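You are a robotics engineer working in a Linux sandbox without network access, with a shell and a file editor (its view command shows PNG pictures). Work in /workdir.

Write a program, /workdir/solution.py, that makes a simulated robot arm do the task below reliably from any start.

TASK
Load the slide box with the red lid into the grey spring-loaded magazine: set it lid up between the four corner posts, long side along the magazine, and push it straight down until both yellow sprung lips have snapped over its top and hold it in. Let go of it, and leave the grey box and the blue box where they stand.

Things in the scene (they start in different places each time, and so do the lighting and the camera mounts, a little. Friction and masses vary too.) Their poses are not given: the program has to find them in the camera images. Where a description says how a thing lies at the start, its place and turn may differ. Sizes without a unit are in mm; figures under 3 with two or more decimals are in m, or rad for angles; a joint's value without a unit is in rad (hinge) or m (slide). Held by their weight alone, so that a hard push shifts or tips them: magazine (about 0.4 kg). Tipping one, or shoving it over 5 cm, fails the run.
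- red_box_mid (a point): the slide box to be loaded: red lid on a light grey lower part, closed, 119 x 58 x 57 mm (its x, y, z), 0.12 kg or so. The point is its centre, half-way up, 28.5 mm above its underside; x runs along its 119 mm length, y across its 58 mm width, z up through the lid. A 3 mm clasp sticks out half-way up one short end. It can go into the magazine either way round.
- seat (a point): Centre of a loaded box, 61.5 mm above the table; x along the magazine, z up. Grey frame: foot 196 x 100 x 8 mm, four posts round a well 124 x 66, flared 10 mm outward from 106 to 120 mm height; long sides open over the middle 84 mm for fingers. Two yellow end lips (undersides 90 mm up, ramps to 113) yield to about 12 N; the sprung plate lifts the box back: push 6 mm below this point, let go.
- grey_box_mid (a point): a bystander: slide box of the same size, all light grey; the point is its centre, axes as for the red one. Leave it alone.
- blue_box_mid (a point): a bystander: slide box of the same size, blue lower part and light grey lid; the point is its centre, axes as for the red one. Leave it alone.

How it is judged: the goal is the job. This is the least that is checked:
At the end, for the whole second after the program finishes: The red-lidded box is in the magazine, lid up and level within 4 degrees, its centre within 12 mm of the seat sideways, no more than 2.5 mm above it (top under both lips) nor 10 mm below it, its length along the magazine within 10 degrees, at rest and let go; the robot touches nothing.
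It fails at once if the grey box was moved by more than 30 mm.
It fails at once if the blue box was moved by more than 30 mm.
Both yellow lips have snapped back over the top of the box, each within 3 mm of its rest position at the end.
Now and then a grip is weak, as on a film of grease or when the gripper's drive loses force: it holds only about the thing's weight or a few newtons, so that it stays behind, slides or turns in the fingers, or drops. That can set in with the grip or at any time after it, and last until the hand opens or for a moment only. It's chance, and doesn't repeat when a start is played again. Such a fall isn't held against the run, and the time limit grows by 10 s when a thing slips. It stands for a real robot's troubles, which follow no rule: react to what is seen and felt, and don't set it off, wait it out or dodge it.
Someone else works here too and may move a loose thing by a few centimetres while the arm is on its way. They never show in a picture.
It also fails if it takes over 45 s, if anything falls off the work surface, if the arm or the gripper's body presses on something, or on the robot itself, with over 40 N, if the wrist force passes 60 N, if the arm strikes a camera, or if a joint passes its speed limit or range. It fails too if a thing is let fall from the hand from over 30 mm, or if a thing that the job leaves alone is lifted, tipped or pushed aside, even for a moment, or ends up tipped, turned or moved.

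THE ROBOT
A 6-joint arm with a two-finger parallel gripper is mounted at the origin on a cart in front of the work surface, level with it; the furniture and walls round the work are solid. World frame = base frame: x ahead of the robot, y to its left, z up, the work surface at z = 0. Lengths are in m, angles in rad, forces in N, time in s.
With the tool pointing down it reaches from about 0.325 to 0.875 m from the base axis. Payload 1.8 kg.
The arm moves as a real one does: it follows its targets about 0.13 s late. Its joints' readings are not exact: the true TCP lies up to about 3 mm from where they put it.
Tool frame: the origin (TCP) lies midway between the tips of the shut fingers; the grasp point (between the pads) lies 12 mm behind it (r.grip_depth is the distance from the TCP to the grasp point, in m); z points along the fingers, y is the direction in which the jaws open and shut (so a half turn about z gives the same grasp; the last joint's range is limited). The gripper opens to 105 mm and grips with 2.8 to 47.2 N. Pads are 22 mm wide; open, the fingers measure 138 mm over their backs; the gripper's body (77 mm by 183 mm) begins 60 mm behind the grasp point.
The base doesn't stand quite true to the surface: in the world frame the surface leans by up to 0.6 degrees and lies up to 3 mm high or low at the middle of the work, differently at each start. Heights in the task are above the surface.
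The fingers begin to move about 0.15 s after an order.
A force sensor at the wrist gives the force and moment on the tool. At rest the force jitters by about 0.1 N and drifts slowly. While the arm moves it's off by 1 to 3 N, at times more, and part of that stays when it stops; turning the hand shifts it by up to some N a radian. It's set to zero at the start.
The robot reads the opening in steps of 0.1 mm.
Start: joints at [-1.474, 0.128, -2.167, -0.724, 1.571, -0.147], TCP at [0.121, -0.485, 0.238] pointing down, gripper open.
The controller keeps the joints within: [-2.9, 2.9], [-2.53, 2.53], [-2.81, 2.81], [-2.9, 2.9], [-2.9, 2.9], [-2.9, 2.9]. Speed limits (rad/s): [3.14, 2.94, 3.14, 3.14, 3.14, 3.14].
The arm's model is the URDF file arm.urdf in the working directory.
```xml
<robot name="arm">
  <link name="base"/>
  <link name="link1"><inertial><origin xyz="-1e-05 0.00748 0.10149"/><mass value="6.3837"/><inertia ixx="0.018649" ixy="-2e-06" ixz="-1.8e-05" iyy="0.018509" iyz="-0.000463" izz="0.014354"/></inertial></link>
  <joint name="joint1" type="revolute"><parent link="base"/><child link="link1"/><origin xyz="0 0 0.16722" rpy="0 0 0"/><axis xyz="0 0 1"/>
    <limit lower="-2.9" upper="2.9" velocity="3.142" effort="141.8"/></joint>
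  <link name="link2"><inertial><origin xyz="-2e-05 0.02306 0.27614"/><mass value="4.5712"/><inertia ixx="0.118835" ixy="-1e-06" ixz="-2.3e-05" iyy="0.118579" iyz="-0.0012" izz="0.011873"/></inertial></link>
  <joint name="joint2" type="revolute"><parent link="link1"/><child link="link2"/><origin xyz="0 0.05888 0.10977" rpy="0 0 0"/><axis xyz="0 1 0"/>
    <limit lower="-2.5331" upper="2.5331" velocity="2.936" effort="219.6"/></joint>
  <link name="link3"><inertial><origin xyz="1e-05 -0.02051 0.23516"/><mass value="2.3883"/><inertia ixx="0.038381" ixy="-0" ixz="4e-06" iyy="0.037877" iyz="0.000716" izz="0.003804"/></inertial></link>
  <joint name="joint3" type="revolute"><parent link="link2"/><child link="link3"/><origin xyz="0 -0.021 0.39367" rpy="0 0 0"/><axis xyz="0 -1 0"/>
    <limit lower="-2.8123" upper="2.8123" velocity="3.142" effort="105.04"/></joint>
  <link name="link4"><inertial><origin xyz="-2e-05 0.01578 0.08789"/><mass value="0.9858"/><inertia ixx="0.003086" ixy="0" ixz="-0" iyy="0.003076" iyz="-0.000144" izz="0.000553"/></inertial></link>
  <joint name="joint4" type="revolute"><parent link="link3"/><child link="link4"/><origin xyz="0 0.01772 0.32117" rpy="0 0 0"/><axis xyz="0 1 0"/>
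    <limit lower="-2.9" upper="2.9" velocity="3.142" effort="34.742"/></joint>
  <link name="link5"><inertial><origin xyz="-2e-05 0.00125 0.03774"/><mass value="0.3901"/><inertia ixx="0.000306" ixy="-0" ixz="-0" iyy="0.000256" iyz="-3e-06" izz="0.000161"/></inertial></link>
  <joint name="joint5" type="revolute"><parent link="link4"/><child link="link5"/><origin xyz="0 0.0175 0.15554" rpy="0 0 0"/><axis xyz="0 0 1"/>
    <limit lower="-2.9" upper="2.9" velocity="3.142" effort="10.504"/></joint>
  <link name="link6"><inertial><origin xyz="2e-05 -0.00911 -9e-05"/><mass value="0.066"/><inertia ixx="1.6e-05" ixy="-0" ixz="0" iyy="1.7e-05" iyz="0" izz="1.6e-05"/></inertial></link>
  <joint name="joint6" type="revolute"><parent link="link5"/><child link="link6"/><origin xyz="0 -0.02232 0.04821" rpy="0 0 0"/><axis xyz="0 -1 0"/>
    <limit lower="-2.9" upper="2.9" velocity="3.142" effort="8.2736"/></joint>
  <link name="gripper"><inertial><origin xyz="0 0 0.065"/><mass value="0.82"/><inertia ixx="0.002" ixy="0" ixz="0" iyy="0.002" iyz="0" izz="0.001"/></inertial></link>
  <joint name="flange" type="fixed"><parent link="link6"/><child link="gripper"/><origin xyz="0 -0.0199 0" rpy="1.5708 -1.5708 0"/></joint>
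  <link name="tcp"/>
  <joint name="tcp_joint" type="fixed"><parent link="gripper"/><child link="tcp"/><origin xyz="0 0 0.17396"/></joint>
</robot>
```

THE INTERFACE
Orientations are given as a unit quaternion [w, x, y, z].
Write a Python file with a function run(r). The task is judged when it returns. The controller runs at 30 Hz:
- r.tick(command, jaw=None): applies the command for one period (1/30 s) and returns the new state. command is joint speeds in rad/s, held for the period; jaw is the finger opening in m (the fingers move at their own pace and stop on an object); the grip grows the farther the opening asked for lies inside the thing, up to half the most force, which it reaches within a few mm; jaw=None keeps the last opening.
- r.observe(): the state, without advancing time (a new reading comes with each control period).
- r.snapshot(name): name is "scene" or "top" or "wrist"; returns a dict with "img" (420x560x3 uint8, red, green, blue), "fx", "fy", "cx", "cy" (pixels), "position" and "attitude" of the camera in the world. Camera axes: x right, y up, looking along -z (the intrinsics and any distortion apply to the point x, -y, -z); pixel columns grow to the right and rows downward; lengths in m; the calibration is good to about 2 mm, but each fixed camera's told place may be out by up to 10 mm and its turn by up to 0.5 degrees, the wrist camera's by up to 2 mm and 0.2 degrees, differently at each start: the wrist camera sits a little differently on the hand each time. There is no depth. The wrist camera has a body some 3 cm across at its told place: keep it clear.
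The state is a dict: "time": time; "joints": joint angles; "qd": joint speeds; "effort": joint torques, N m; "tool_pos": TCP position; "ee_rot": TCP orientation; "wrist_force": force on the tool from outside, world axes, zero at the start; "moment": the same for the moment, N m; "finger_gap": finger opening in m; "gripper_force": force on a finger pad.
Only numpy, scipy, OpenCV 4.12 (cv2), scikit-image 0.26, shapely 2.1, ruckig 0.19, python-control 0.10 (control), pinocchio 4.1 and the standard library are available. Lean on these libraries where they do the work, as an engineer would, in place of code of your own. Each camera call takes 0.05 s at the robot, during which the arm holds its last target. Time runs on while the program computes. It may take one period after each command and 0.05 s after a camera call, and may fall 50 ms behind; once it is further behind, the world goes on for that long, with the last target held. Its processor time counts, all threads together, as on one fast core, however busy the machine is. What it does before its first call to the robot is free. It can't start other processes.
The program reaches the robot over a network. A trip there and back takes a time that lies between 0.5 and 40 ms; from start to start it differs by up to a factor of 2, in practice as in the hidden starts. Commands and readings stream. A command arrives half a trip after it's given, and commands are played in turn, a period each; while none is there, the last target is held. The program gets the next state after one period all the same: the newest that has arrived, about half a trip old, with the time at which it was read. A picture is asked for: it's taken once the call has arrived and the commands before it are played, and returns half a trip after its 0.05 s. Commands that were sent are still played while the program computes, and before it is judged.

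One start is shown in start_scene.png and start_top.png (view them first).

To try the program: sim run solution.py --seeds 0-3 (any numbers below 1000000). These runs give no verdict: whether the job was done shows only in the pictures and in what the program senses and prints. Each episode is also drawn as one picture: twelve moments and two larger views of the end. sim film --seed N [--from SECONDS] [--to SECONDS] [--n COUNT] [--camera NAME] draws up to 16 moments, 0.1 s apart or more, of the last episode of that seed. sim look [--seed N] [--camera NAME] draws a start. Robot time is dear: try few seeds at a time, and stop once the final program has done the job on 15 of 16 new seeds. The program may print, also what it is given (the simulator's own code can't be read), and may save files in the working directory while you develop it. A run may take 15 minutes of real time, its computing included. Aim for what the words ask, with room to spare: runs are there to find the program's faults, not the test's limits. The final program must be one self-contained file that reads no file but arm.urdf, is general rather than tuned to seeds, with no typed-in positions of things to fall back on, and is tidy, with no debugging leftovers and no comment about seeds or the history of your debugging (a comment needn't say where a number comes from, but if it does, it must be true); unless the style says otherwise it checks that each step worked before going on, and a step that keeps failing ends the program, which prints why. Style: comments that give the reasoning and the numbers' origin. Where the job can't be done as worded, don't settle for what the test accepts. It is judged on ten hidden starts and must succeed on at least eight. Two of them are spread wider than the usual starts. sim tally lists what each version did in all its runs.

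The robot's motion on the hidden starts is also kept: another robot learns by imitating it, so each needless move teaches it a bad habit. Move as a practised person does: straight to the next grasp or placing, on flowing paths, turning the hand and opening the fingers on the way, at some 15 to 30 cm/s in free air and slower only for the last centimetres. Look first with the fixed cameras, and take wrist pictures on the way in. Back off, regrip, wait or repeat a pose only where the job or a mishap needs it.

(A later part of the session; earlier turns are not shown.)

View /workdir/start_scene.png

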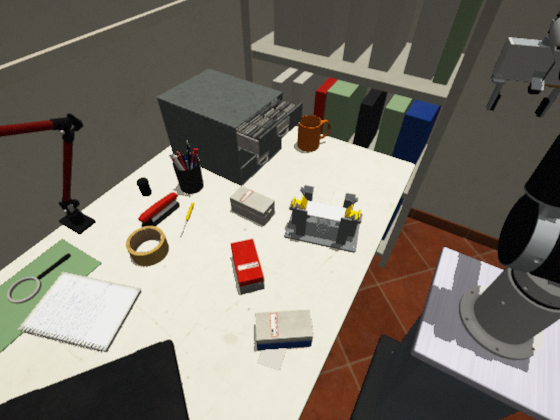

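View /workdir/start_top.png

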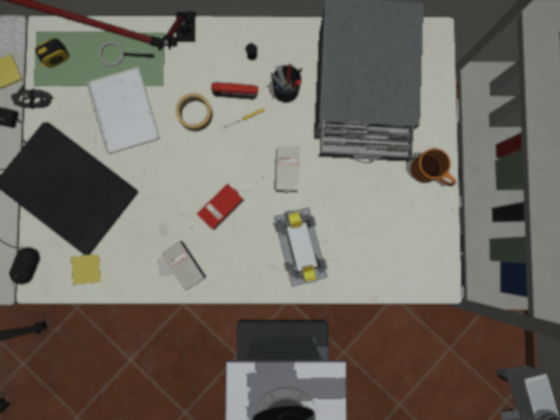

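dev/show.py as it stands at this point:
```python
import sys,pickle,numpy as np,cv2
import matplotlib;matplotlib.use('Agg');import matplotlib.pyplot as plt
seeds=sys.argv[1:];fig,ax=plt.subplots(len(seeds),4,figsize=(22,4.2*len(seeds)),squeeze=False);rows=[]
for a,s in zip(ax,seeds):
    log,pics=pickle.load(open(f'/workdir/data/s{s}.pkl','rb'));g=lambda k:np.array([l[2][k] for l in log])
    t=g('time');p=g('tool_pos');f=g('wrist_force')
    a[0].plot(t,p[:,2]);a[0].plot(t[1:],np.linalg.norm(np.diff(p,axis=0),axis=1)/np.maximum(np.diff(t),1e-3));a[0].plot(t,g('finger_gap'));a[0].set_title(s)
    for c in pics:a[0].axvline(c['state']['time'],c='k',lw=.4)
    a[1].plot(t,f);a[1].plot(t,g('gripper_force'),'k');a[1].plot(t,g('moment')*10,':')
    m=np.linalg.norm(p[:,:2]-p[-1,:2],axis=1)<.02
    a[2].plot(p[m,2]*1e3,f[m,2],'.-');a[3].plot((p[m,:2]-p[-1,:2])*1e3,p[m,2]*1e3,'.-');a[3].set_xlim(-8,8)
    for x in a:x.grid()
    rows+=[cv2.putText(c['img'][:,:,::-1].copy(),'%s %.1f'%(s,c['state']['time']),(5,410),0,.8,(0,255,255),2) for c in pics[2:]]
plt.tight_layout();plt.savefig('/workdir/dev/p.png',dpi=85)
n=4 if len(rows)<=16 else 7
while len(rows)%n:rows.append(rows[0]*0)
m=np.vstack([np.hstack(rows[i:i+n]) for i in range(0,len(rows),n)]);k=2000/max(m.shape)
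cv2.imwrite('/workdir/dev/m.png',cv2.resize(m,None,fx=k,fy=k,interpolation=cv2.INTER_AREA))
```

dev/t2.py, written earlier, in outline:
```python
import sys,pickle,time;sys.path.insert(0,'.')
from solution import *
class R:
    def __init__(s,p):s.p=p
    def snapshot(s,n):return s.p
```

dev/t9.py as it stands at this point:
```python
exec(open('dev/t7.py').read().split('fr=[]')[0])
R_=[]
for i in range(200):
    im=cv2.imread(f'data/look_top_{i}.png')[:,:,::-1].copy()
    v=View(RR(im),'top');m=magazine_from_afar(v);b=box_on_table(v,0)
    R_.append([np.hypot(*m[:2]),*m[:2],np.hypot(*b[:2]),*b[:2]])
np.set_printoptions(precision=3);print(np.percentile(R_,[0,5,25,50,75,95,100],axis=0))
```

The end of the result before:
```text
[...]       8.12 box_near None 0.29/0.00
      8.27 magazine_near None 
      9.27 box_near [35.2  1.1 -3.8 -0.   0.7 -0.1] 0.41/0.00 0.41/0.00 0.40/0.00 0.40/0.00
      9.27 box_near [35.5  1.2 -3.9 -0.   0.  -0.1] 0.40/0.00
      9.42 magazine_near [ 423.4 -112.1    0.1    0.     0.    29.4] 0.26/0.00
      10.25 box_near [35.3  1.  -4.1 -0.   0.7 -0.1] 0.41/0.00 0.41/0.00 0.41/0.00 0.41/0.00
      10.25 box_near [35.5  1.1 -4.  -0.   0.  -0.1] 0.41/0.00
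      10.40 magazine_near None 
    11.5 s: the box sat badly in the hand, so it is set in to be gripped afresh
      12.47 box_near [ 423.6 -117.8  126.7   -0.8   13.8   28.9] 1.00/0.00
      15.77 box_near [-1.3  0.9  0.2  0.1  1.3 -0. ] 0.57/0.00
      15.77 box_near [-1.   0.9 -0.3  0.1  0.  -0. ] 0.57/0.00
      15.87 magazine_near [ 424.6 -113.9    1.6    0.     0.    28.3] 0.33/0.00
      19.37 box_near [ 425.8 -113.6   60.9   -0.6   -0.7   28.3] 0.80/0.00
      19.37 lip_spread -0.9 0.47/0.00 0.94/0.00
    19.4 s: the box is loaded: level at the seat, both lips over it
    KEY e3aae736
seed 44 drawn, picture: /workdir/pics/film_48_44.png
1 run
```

```bash
cd /workdir && sim run solution.py --seeds 1000-1003
```

```bash
cd /workdir && python dev/show.py 201 16 >/dev/null 2>&1; ls -la dev/p.png
```

View /workdir/dev/p.png

```text
seed 1000: stopped at 4.23 s: the force at the wrist passed 60 N (4.23 s)
  peaks (forces smoothed over 0.04 s; joint_speed as a share of its limit): {'wrist_N': 60.11, 'joint_speed': 0.29}; upsets: ['red_box was moved 30 mm at 2.4 s']
  printed:
    4.2 s: a finger came down on something
seed 1001: ran (12.68 s)
  peaks (forces smoothed over 0.04 s; joint_speed as a share of its limit): {'wrist_N': 8.82, 'joint_speed': 0.25}; upsets: ['red_box was moved 31 mm at 3.1 s']
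  printed:
    11.3 s: the box is loaded: level at the seat, both lips over it
seed 1002: ran (13.83 s)
  peaks (forces smoothed over 0.04 s; joint_speed as a share of its limit): {'wrist_N': 8.91, 'joint_speed': 0.26}
  printed:
    12.5 s: the box is loaded: level at the seat, both lips over it
seed 1003: ran (12.51 s)
  peaks (forces smoothed over 0.04 s; joint_speed as a share of its limit): {'wrist_N': 9.93, 'joint_speed': 0.49}; upsets: ['red_box was moved 34 mm at 2.9 s']
  printed:
    11.1 s: the box is loaded: level at the seat, both lips over it
seed 1000 drawn, picture: /workdir/pics/film_52_1000.png
seed 1001 drawn, picture: /workdir/pics/film_52_1001.png
seed 1002 drawn, picture: /workdir/pics/film_52_1002.png
seed 1003 drawn, picture: /workdir/pics/film_52_1003.png
4 run
```

```text
-rw-r--r-- 1 agent agent 271156 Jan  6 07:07 dev/p.png
```

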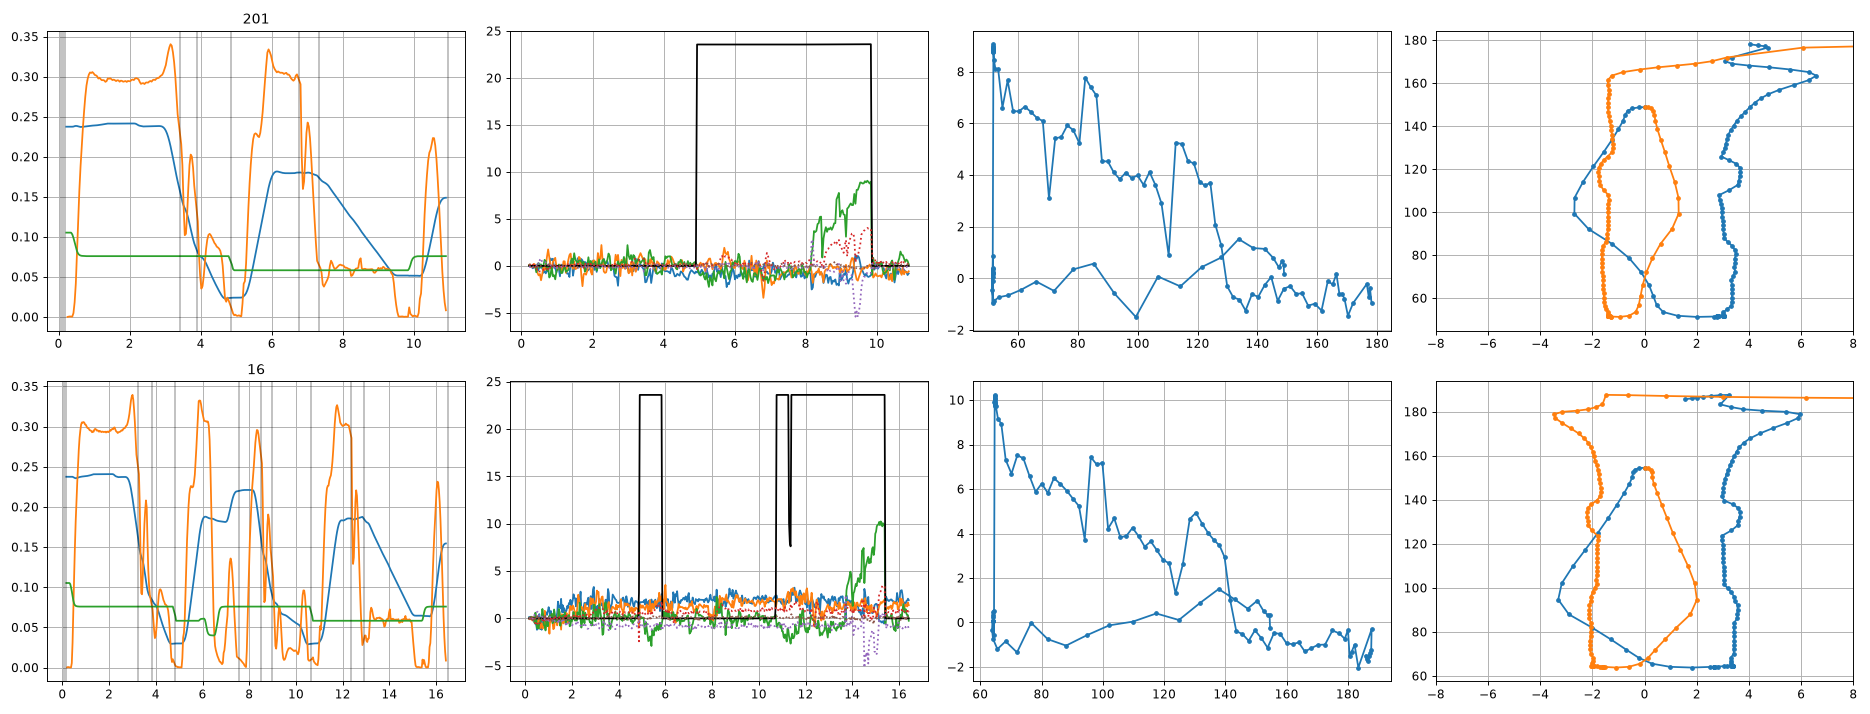

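```bash
cd /workdir && sim film --seed 1000 --from 2.3 --to 4.3 --n 12 --camera wrist; sim film --seed 1000 --from 3.4 --to 4.3 --n 8 --camera scene
```

View /workdir/pics/film_52_1000.png

```text
picture: /workdir/pics/part_4_1000.png
picture: /workdir/pics/part_5_1000.png
```

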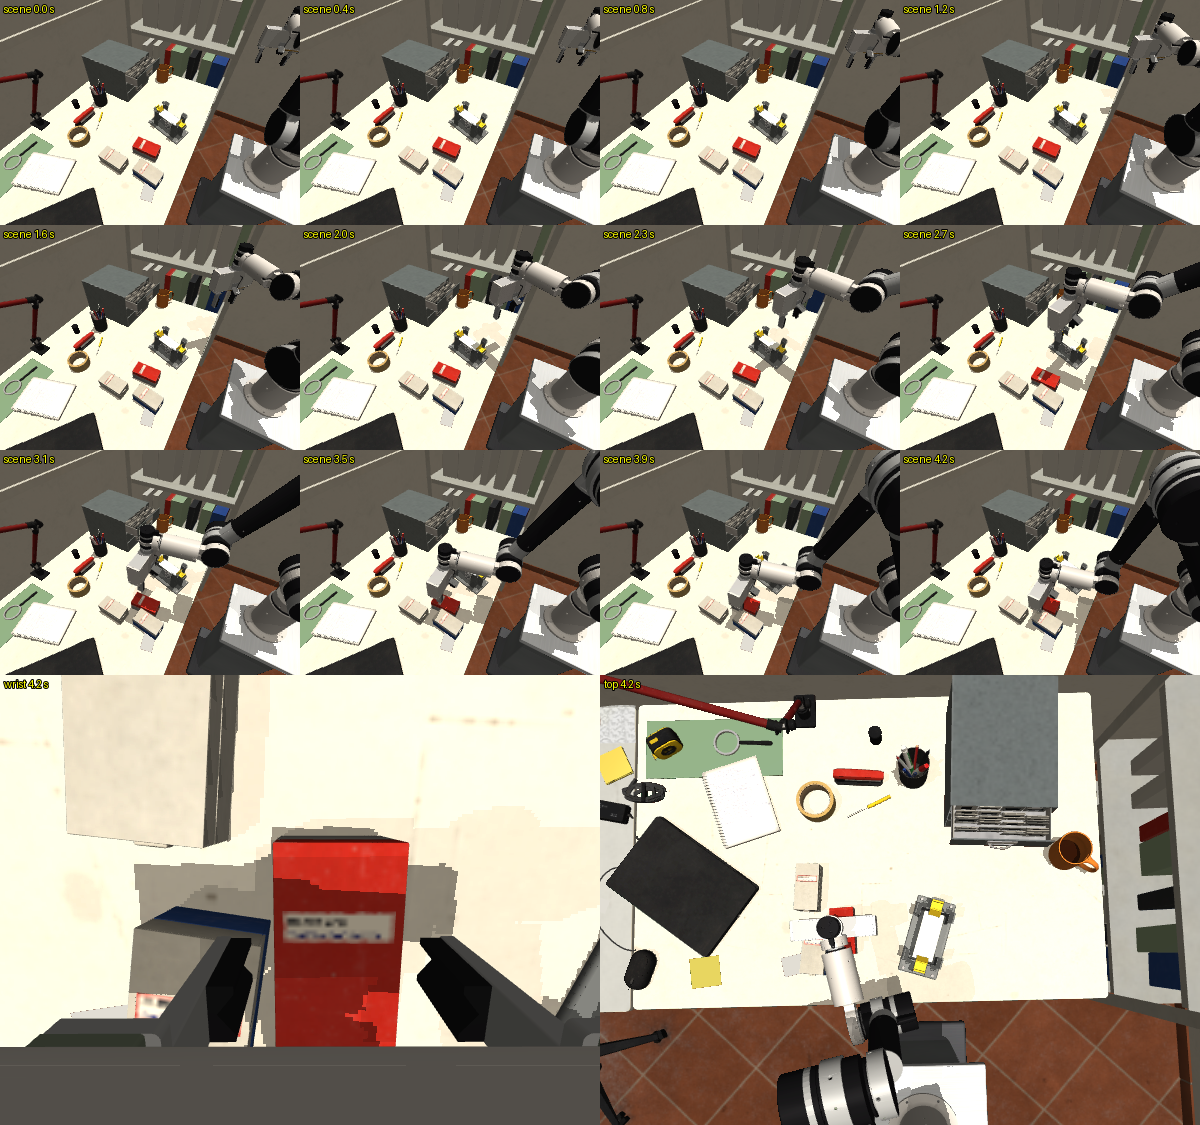

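View /workdir/pics/part_4_1000.png

```bash
cd /workdir && ls data/*.pkl; cat dev/show.py; ls data | grep -v pkl | sed 's/_[0-9]*.png//' | sort | uniq -c
```

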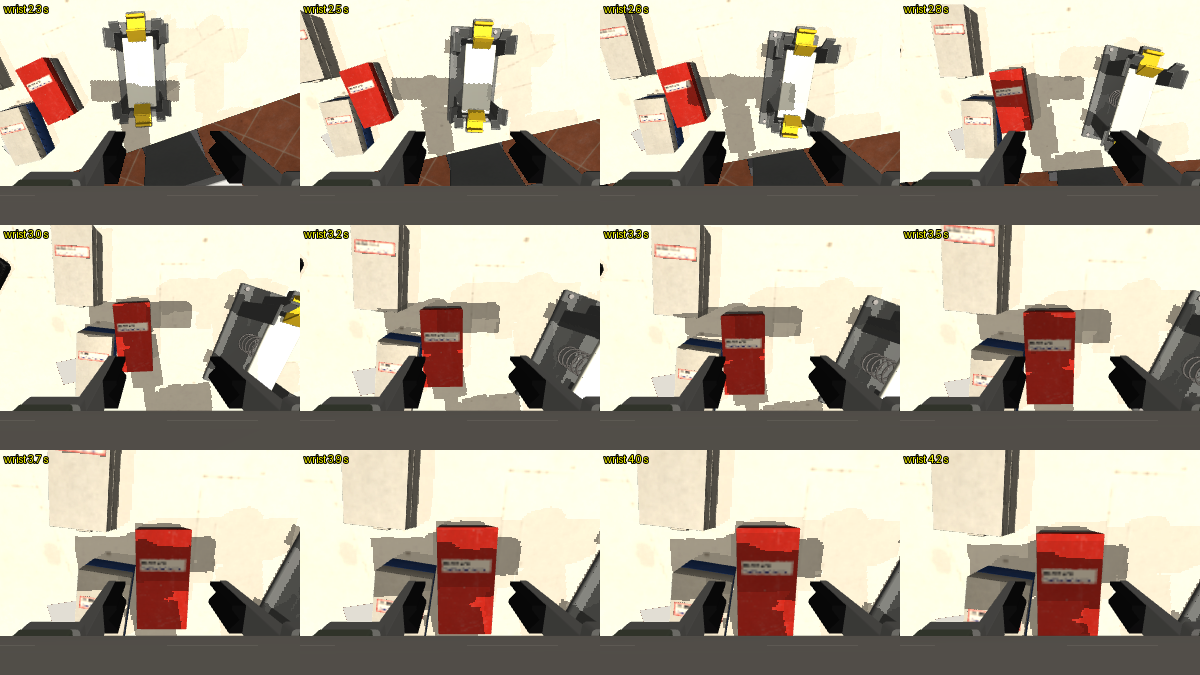

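```text
data/cap_1799214565469.pkl
data/cap_1799214565489.pkl
data/s0.pkl
data/s1.pkl
data/s10.pkl
data/s12.pkl
data/s13.pkl
data/s14.pkl
data/s152.pkl
data/s16.pkl
data/s2.pkl
data/s201.pkl
data/s202.pkl
data/s203.pkl
data/s25.pkl
data/s3.pkl
data/s36.pkl
data/s39.pkl
data/s4.pkl
data/s42.pkl
data/s44.pkl
data/s47.pkl
data/s5.pkl
data/s50.pkl
data/s6.pkl
data/s7.pkl
data/s70.pkl
data/s8.pkl
data/s9.pkl
data/survey.pkl
import sys,pickle,numpy as np,cv2
import matplotlib;matplotlib.use('Agg');import matplotlib.pyplot as plt
seeds=sys.argv[1:];fig,ax=plt.subplots(len(seeds),4,figsize=(22,4.2*len(seeds)),squeeze=False);rows=[]
for a,s in zip(ax,seeds):
    log,pics=pickle.load(open(f'/workdir/data/s{s}.pkl','rb'));g=lambda k:np.array([l[2][k] for l in log])
    t=g('time');p=g('tool_pos');f=g('wrist_force')
    a[0].plot(t,p[:,2]);a[0].plot(t[1:],np.linalg.norm(np.diff(p,axis=0),axis=1)/np.maximum(np.diff(t),1e-3));a[0].plot(t,g('finger_gap'));a[0].set_title(s)
    for c in pics:a[0].axvline(c['state']['time'],c='k',lw=.4)
    a[1].plot(t,f);a[1].plot(t,g('gripper_force'),'k');a[1].plot(t,g('moment')*10,':')
    m=np.linalg.norm(p[:,:2]-p[-1,:2],axis=1)<.02
    a[2].plot(p[m,2]*1e3,f[m,2],'.-');a[3].plot((p[m,:2]-p[-1,:2])*1e3,p[m,2]*1e3,'.-');a[3].set_xlim(-8,8)
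    for x in a:x.grid()
    rows+=[cv2.putText(c['img'][:,:,::-1].copy(),'%s %.1f'%(s,c['state']['time']),(5,410),0,.8,(0,255,255),2) for c in pics[2:]]
plt.tight_layout();plt.savefig('/workdir/dev/p.png',dpi=85)
n=4 if len(rows)<=16 else 7
while len(rows)%n:rows.append(rows[0]*0)
m=np.vstack([np.hstack(rows[i:i+n]) for i in range(0,len(rows),n)]);k=2000/max(m.shape)
cv2.imwrite('/workdir/dev/m.png',cv2.resize(m,None,fx=k,fy=k,interpolation=cv2.INTER_AREA))
    200 look_top
```

```bash
cd /workdir && cat > dev/t12.py <<'P'
from t2 import *
log,pics=pickle.load(open('data/s0.pkl','rb'));ref=pics[1]
def labels(view):
    red,green,blue=view.rgb;light=view.desk_light()
    pale = (np.minimum(green, blue) > 0.75 * red) & (red > 0.85 * green)
    pink = (red - green - np.maximum(green - blue, 0)) / (red + 10)
    pink = cv2.morphologyEx(cv2.GaussianBlur(pink, (0, 0), 1), cv2.MORPH_TOPHAT, np.ones((13, 13)))
    out=[]
    for contour in contours((pink > 0.022) & pale & (green > 0.65 * light)):
        middle, length, width, yaw = view.rectangle(contour, BOX_SIZE[Z])
        if 0.04 < length < 0.07 and 0.016 < width < 0.032 and within_reach(middle): out.append((middle,length,width,yaw))
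    return out
if __name__=='__main__':
  n=[];tiles=[]
  for i in range(200):
    im=cv2.imread(f'data/look_top_{i}.png')[:,:,::-1].copy();v=V(dict(ref,img=im));L=labels(v);b=box_on_table(v,0)
    L=[l for l in L if np.hypot(*(l[0]-b[:2]))>.05]
    n.append(len(L))
    if len(L)!=2 and len(tiles)<24:
        t=cv2.resize(im[90:310,120:370,::-1],None,fx=1.3,fy=1.3)
        for l in L:cv2.circle(t,tuple(np.int32((v.project(np.r_[l[0],.057][None])[0]-[120,90])*1.3)),3,(255,0,0),-1)
        tiles.append(cv2.putText(t,str(i),(5,20),0,.7,(255,0,255),2))
  print(np.bincount(n))
  while len(tiles)%6:tiles.append(tiles[0]*0)
  cv2.imwrite('dev/m.png',np.vstack([np.hstack(tiles[i:i+6]) for i in range(0,len(tiles),6)]))
P
PYTHONPATH=dev:$PYTHONPATH python dev/t12.py
```

View /workdir/dev/m.png

```text
[  0   1 190   7   1   1]
```

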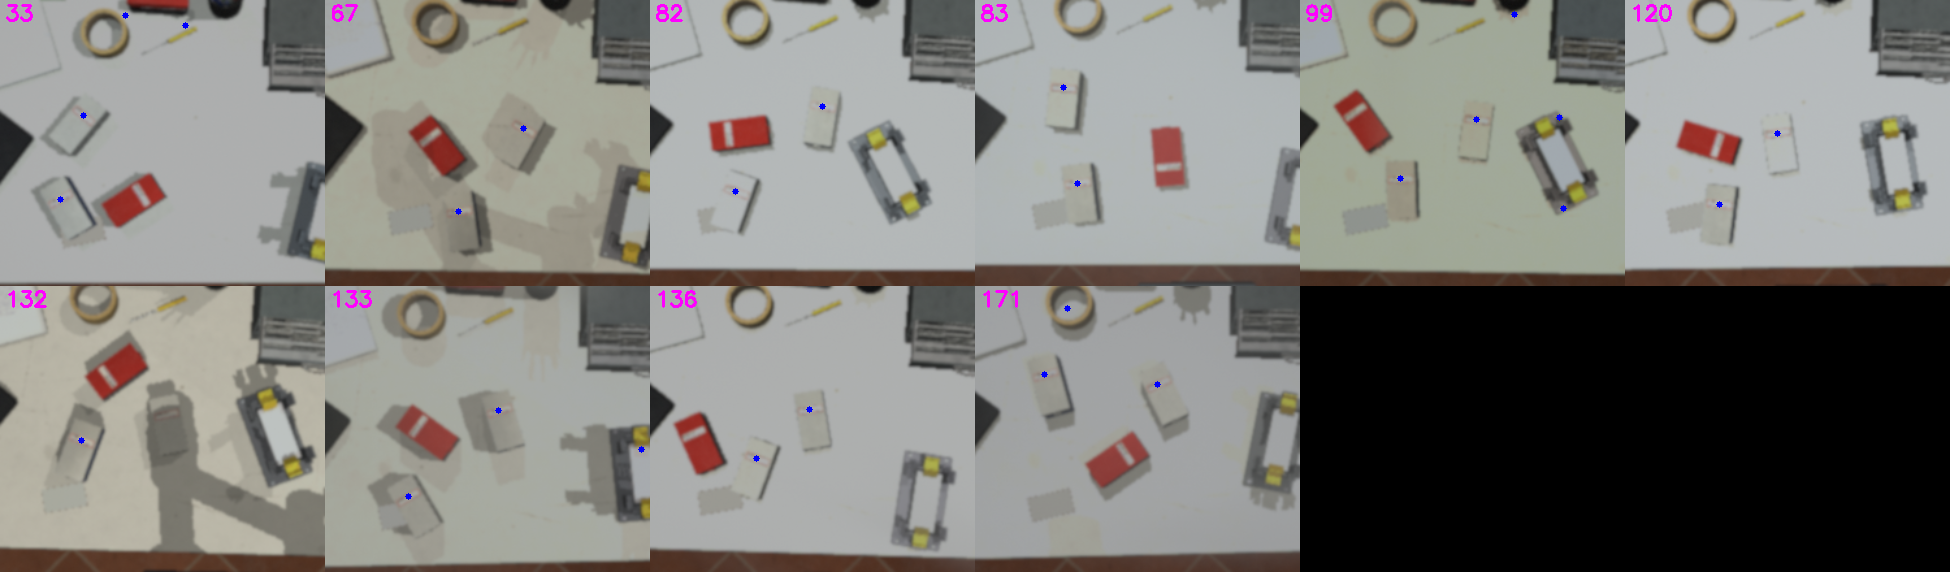

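```bash
cd /workdir && cat > dev/t13.py <<'P'
from t12 import *
def grid(*axes): return np.stack(np.meshgrid(*axes,indexing='ij'),-1).reshape(-1,len(axes))
RIM=np.array([[x,s*.0287,0,s] for x in np.linspace(-.05,.05,9) for s in(-1,1)]+[[s*.0572,y,s,0] for y in np.linspace(-.022,.022,6) for s in(-1,1)])
def contrast(view,poses,z,step):
    """poses: n x (x,y,yaw)"""
    img=np.log(np.dstack(view.rgb)+10)
    c=(poses[:,0]+1j*poses[:,1])[:,None];t=np.exp(1j*poses[:,2])[:,None]
    val=[]
    for s in(-step,step):
        p=c+t*((RIM[:,0]+s*RIM[:,2])+1j*(RIM[:,1]+s*RIM[:,3]))
        px=np.float32(view.project(np.c_[p.real.ravel(),p.imag.ravel(),np.full(p.size,z)])).reshape(*p.shape,2)
        val.append(cv2.remap(img,px,None,cv2.INTER_LINEAR,borderMode=cv2.BORDER_REPLICATE))
    d=np.linalg.norm(val[0]-val[1],axis=2)
    return (d/(d+.08)).mean(1)
def bystanders(v):
    out=[]
    for m,l,w,yaw in labels(v):
        g=grid(np.r_[-30:-13:2,14:31:2]*1e-3,np.arange(-4.5,5,1.5)*1e-3,np.arange(-.16,.17,.04))
        a=yaw+np.pi/2+g[:,2];c=m[0]+1j*m[1]+np.exp(1j*a)*(g[:,0]+1j*g[:,1])
        P=np.c_[c.real,c.imag,a];s=contrast(v,P,.057,.003);k=s.argmax()
        out.append((P[k],s[k],s[g[:,0]*g[k,0]<0].max(),g[k]))
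    return out
if __name__=='__main__':
  tiles=[];rows=[];ALL=[]
  for i in range(200):
    im=cv2.imread(f'data/look_top_{i}.png')[:,:,::-1].copy();v=V(dict(ref,img=im));b=box_on_table(v,0)
    t=time.process_time();B=[x for x in bystanders(v) if np.hypot(*(x[0][:2]-b[:2]))>.04];t=time.process_time()-t
    B.sort(key=lambda x:-x[1]);ALL.append((b,[x[0] for x in B[:2]],magazine_from_afar(v)))
    rows+=[[i,k,x[1],x[2],*x[3],np.cos(x[0][2])*np.sign(x[3][0])] for k,x in enumerate(B)]
    odd=any(np.cos(x[0][2])*np.sign(x[3][0])>0 for x in B) or len(B)!=2
    if (odd or i<6) and len(tiles)<30:
        T=cv2.resize(im[90:310,120:370,::-1],None,fx=1.3,fy=1.3)
        for x in B:
            q=np.array(footprint(np.r_[x[0][:2],0,0,0,x[0][2]],.0572,.0287).exterior.coords);q=(v.project(np.c_[q,[.057]*5])+.5-[120,90])*1.3-.5
            cv2.polylines(T,[np.int32(q*8)],1,(255,0,0),1,cv2.LINE_AA,3);cv2.putText(T,'%.2f/%.2f'%x[1:3],tuple(np.int32(q[0])),0,.4,(0,0,0))
        tiles.append(cv2.putText(T,str(i),(5,20),0,.7,(255,0,255),2))
  R_=np.array(rows);np.set_printoptions(precision=3);print(t)
  g=R_[R_[:,1]<2];print(np.percentile(np.c_[g[:,2:4],g[:,2]-g[:,3],np.abs(g[:,4]),g[:,5:7]],[0,1,5,50,95,99,100],axis=0));print(R_[R_[:,1]>=2][:,:4])
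  pickle.dump(ALL,open('data/layouts.pkl','wb'))
  while len(tiles)%6:tiles.append(tiles[0]*0)
  cv2.imwrite('dev/m.png',np.vstack([np.hstack(tiles[i:i+6]) for i in range(0,len(tiles),6)]))
P
PYTHONPATH=dev:$PYTHONPATH python dev/t13.py
```

View /workdir/dev/m.png

```text
0.014357149000000291
[[ 0.449  0.198  0.036  0.014 -0.005 -0.16 ]
 [ 0.513  0.264  0.073  0.016 -0.005 -0.081]
 [ 0.569  0.304  0.142  0.016 -0.003 -0.04 ]
 [ 0.706  0.386  0.312  0.02   0.     0.   ]
 [ 0.779  0.526  0.381  0.022  0.003  0.04 ]
 [ 0.795  0.625  0.396  0.028  0.005  0.08 ]
 [ 0.815  0.653  0.415  0.03   0.005  0.12 ]]
[[ 33.      2.      0.731   0.607]
 [ 33.      3.      0.388   0.329]
 [ 67.      2.      0.385   0.298]
 [ 82.      2.      0.626   0.382]
 [ 83.      2.      0.6     0.348]
 [ 99.      2.      0.561   0.415]
 [ 99.      3.      0.55    0.401]
 [ 99.      4.      0.42    0.359]
 [120.      2.      0.56    0.284]
 [133.      2.      0.64    0.312]
 [136.      2.      0.561   0.38 ]
 [171.      2.      0.593   0.289]]
```

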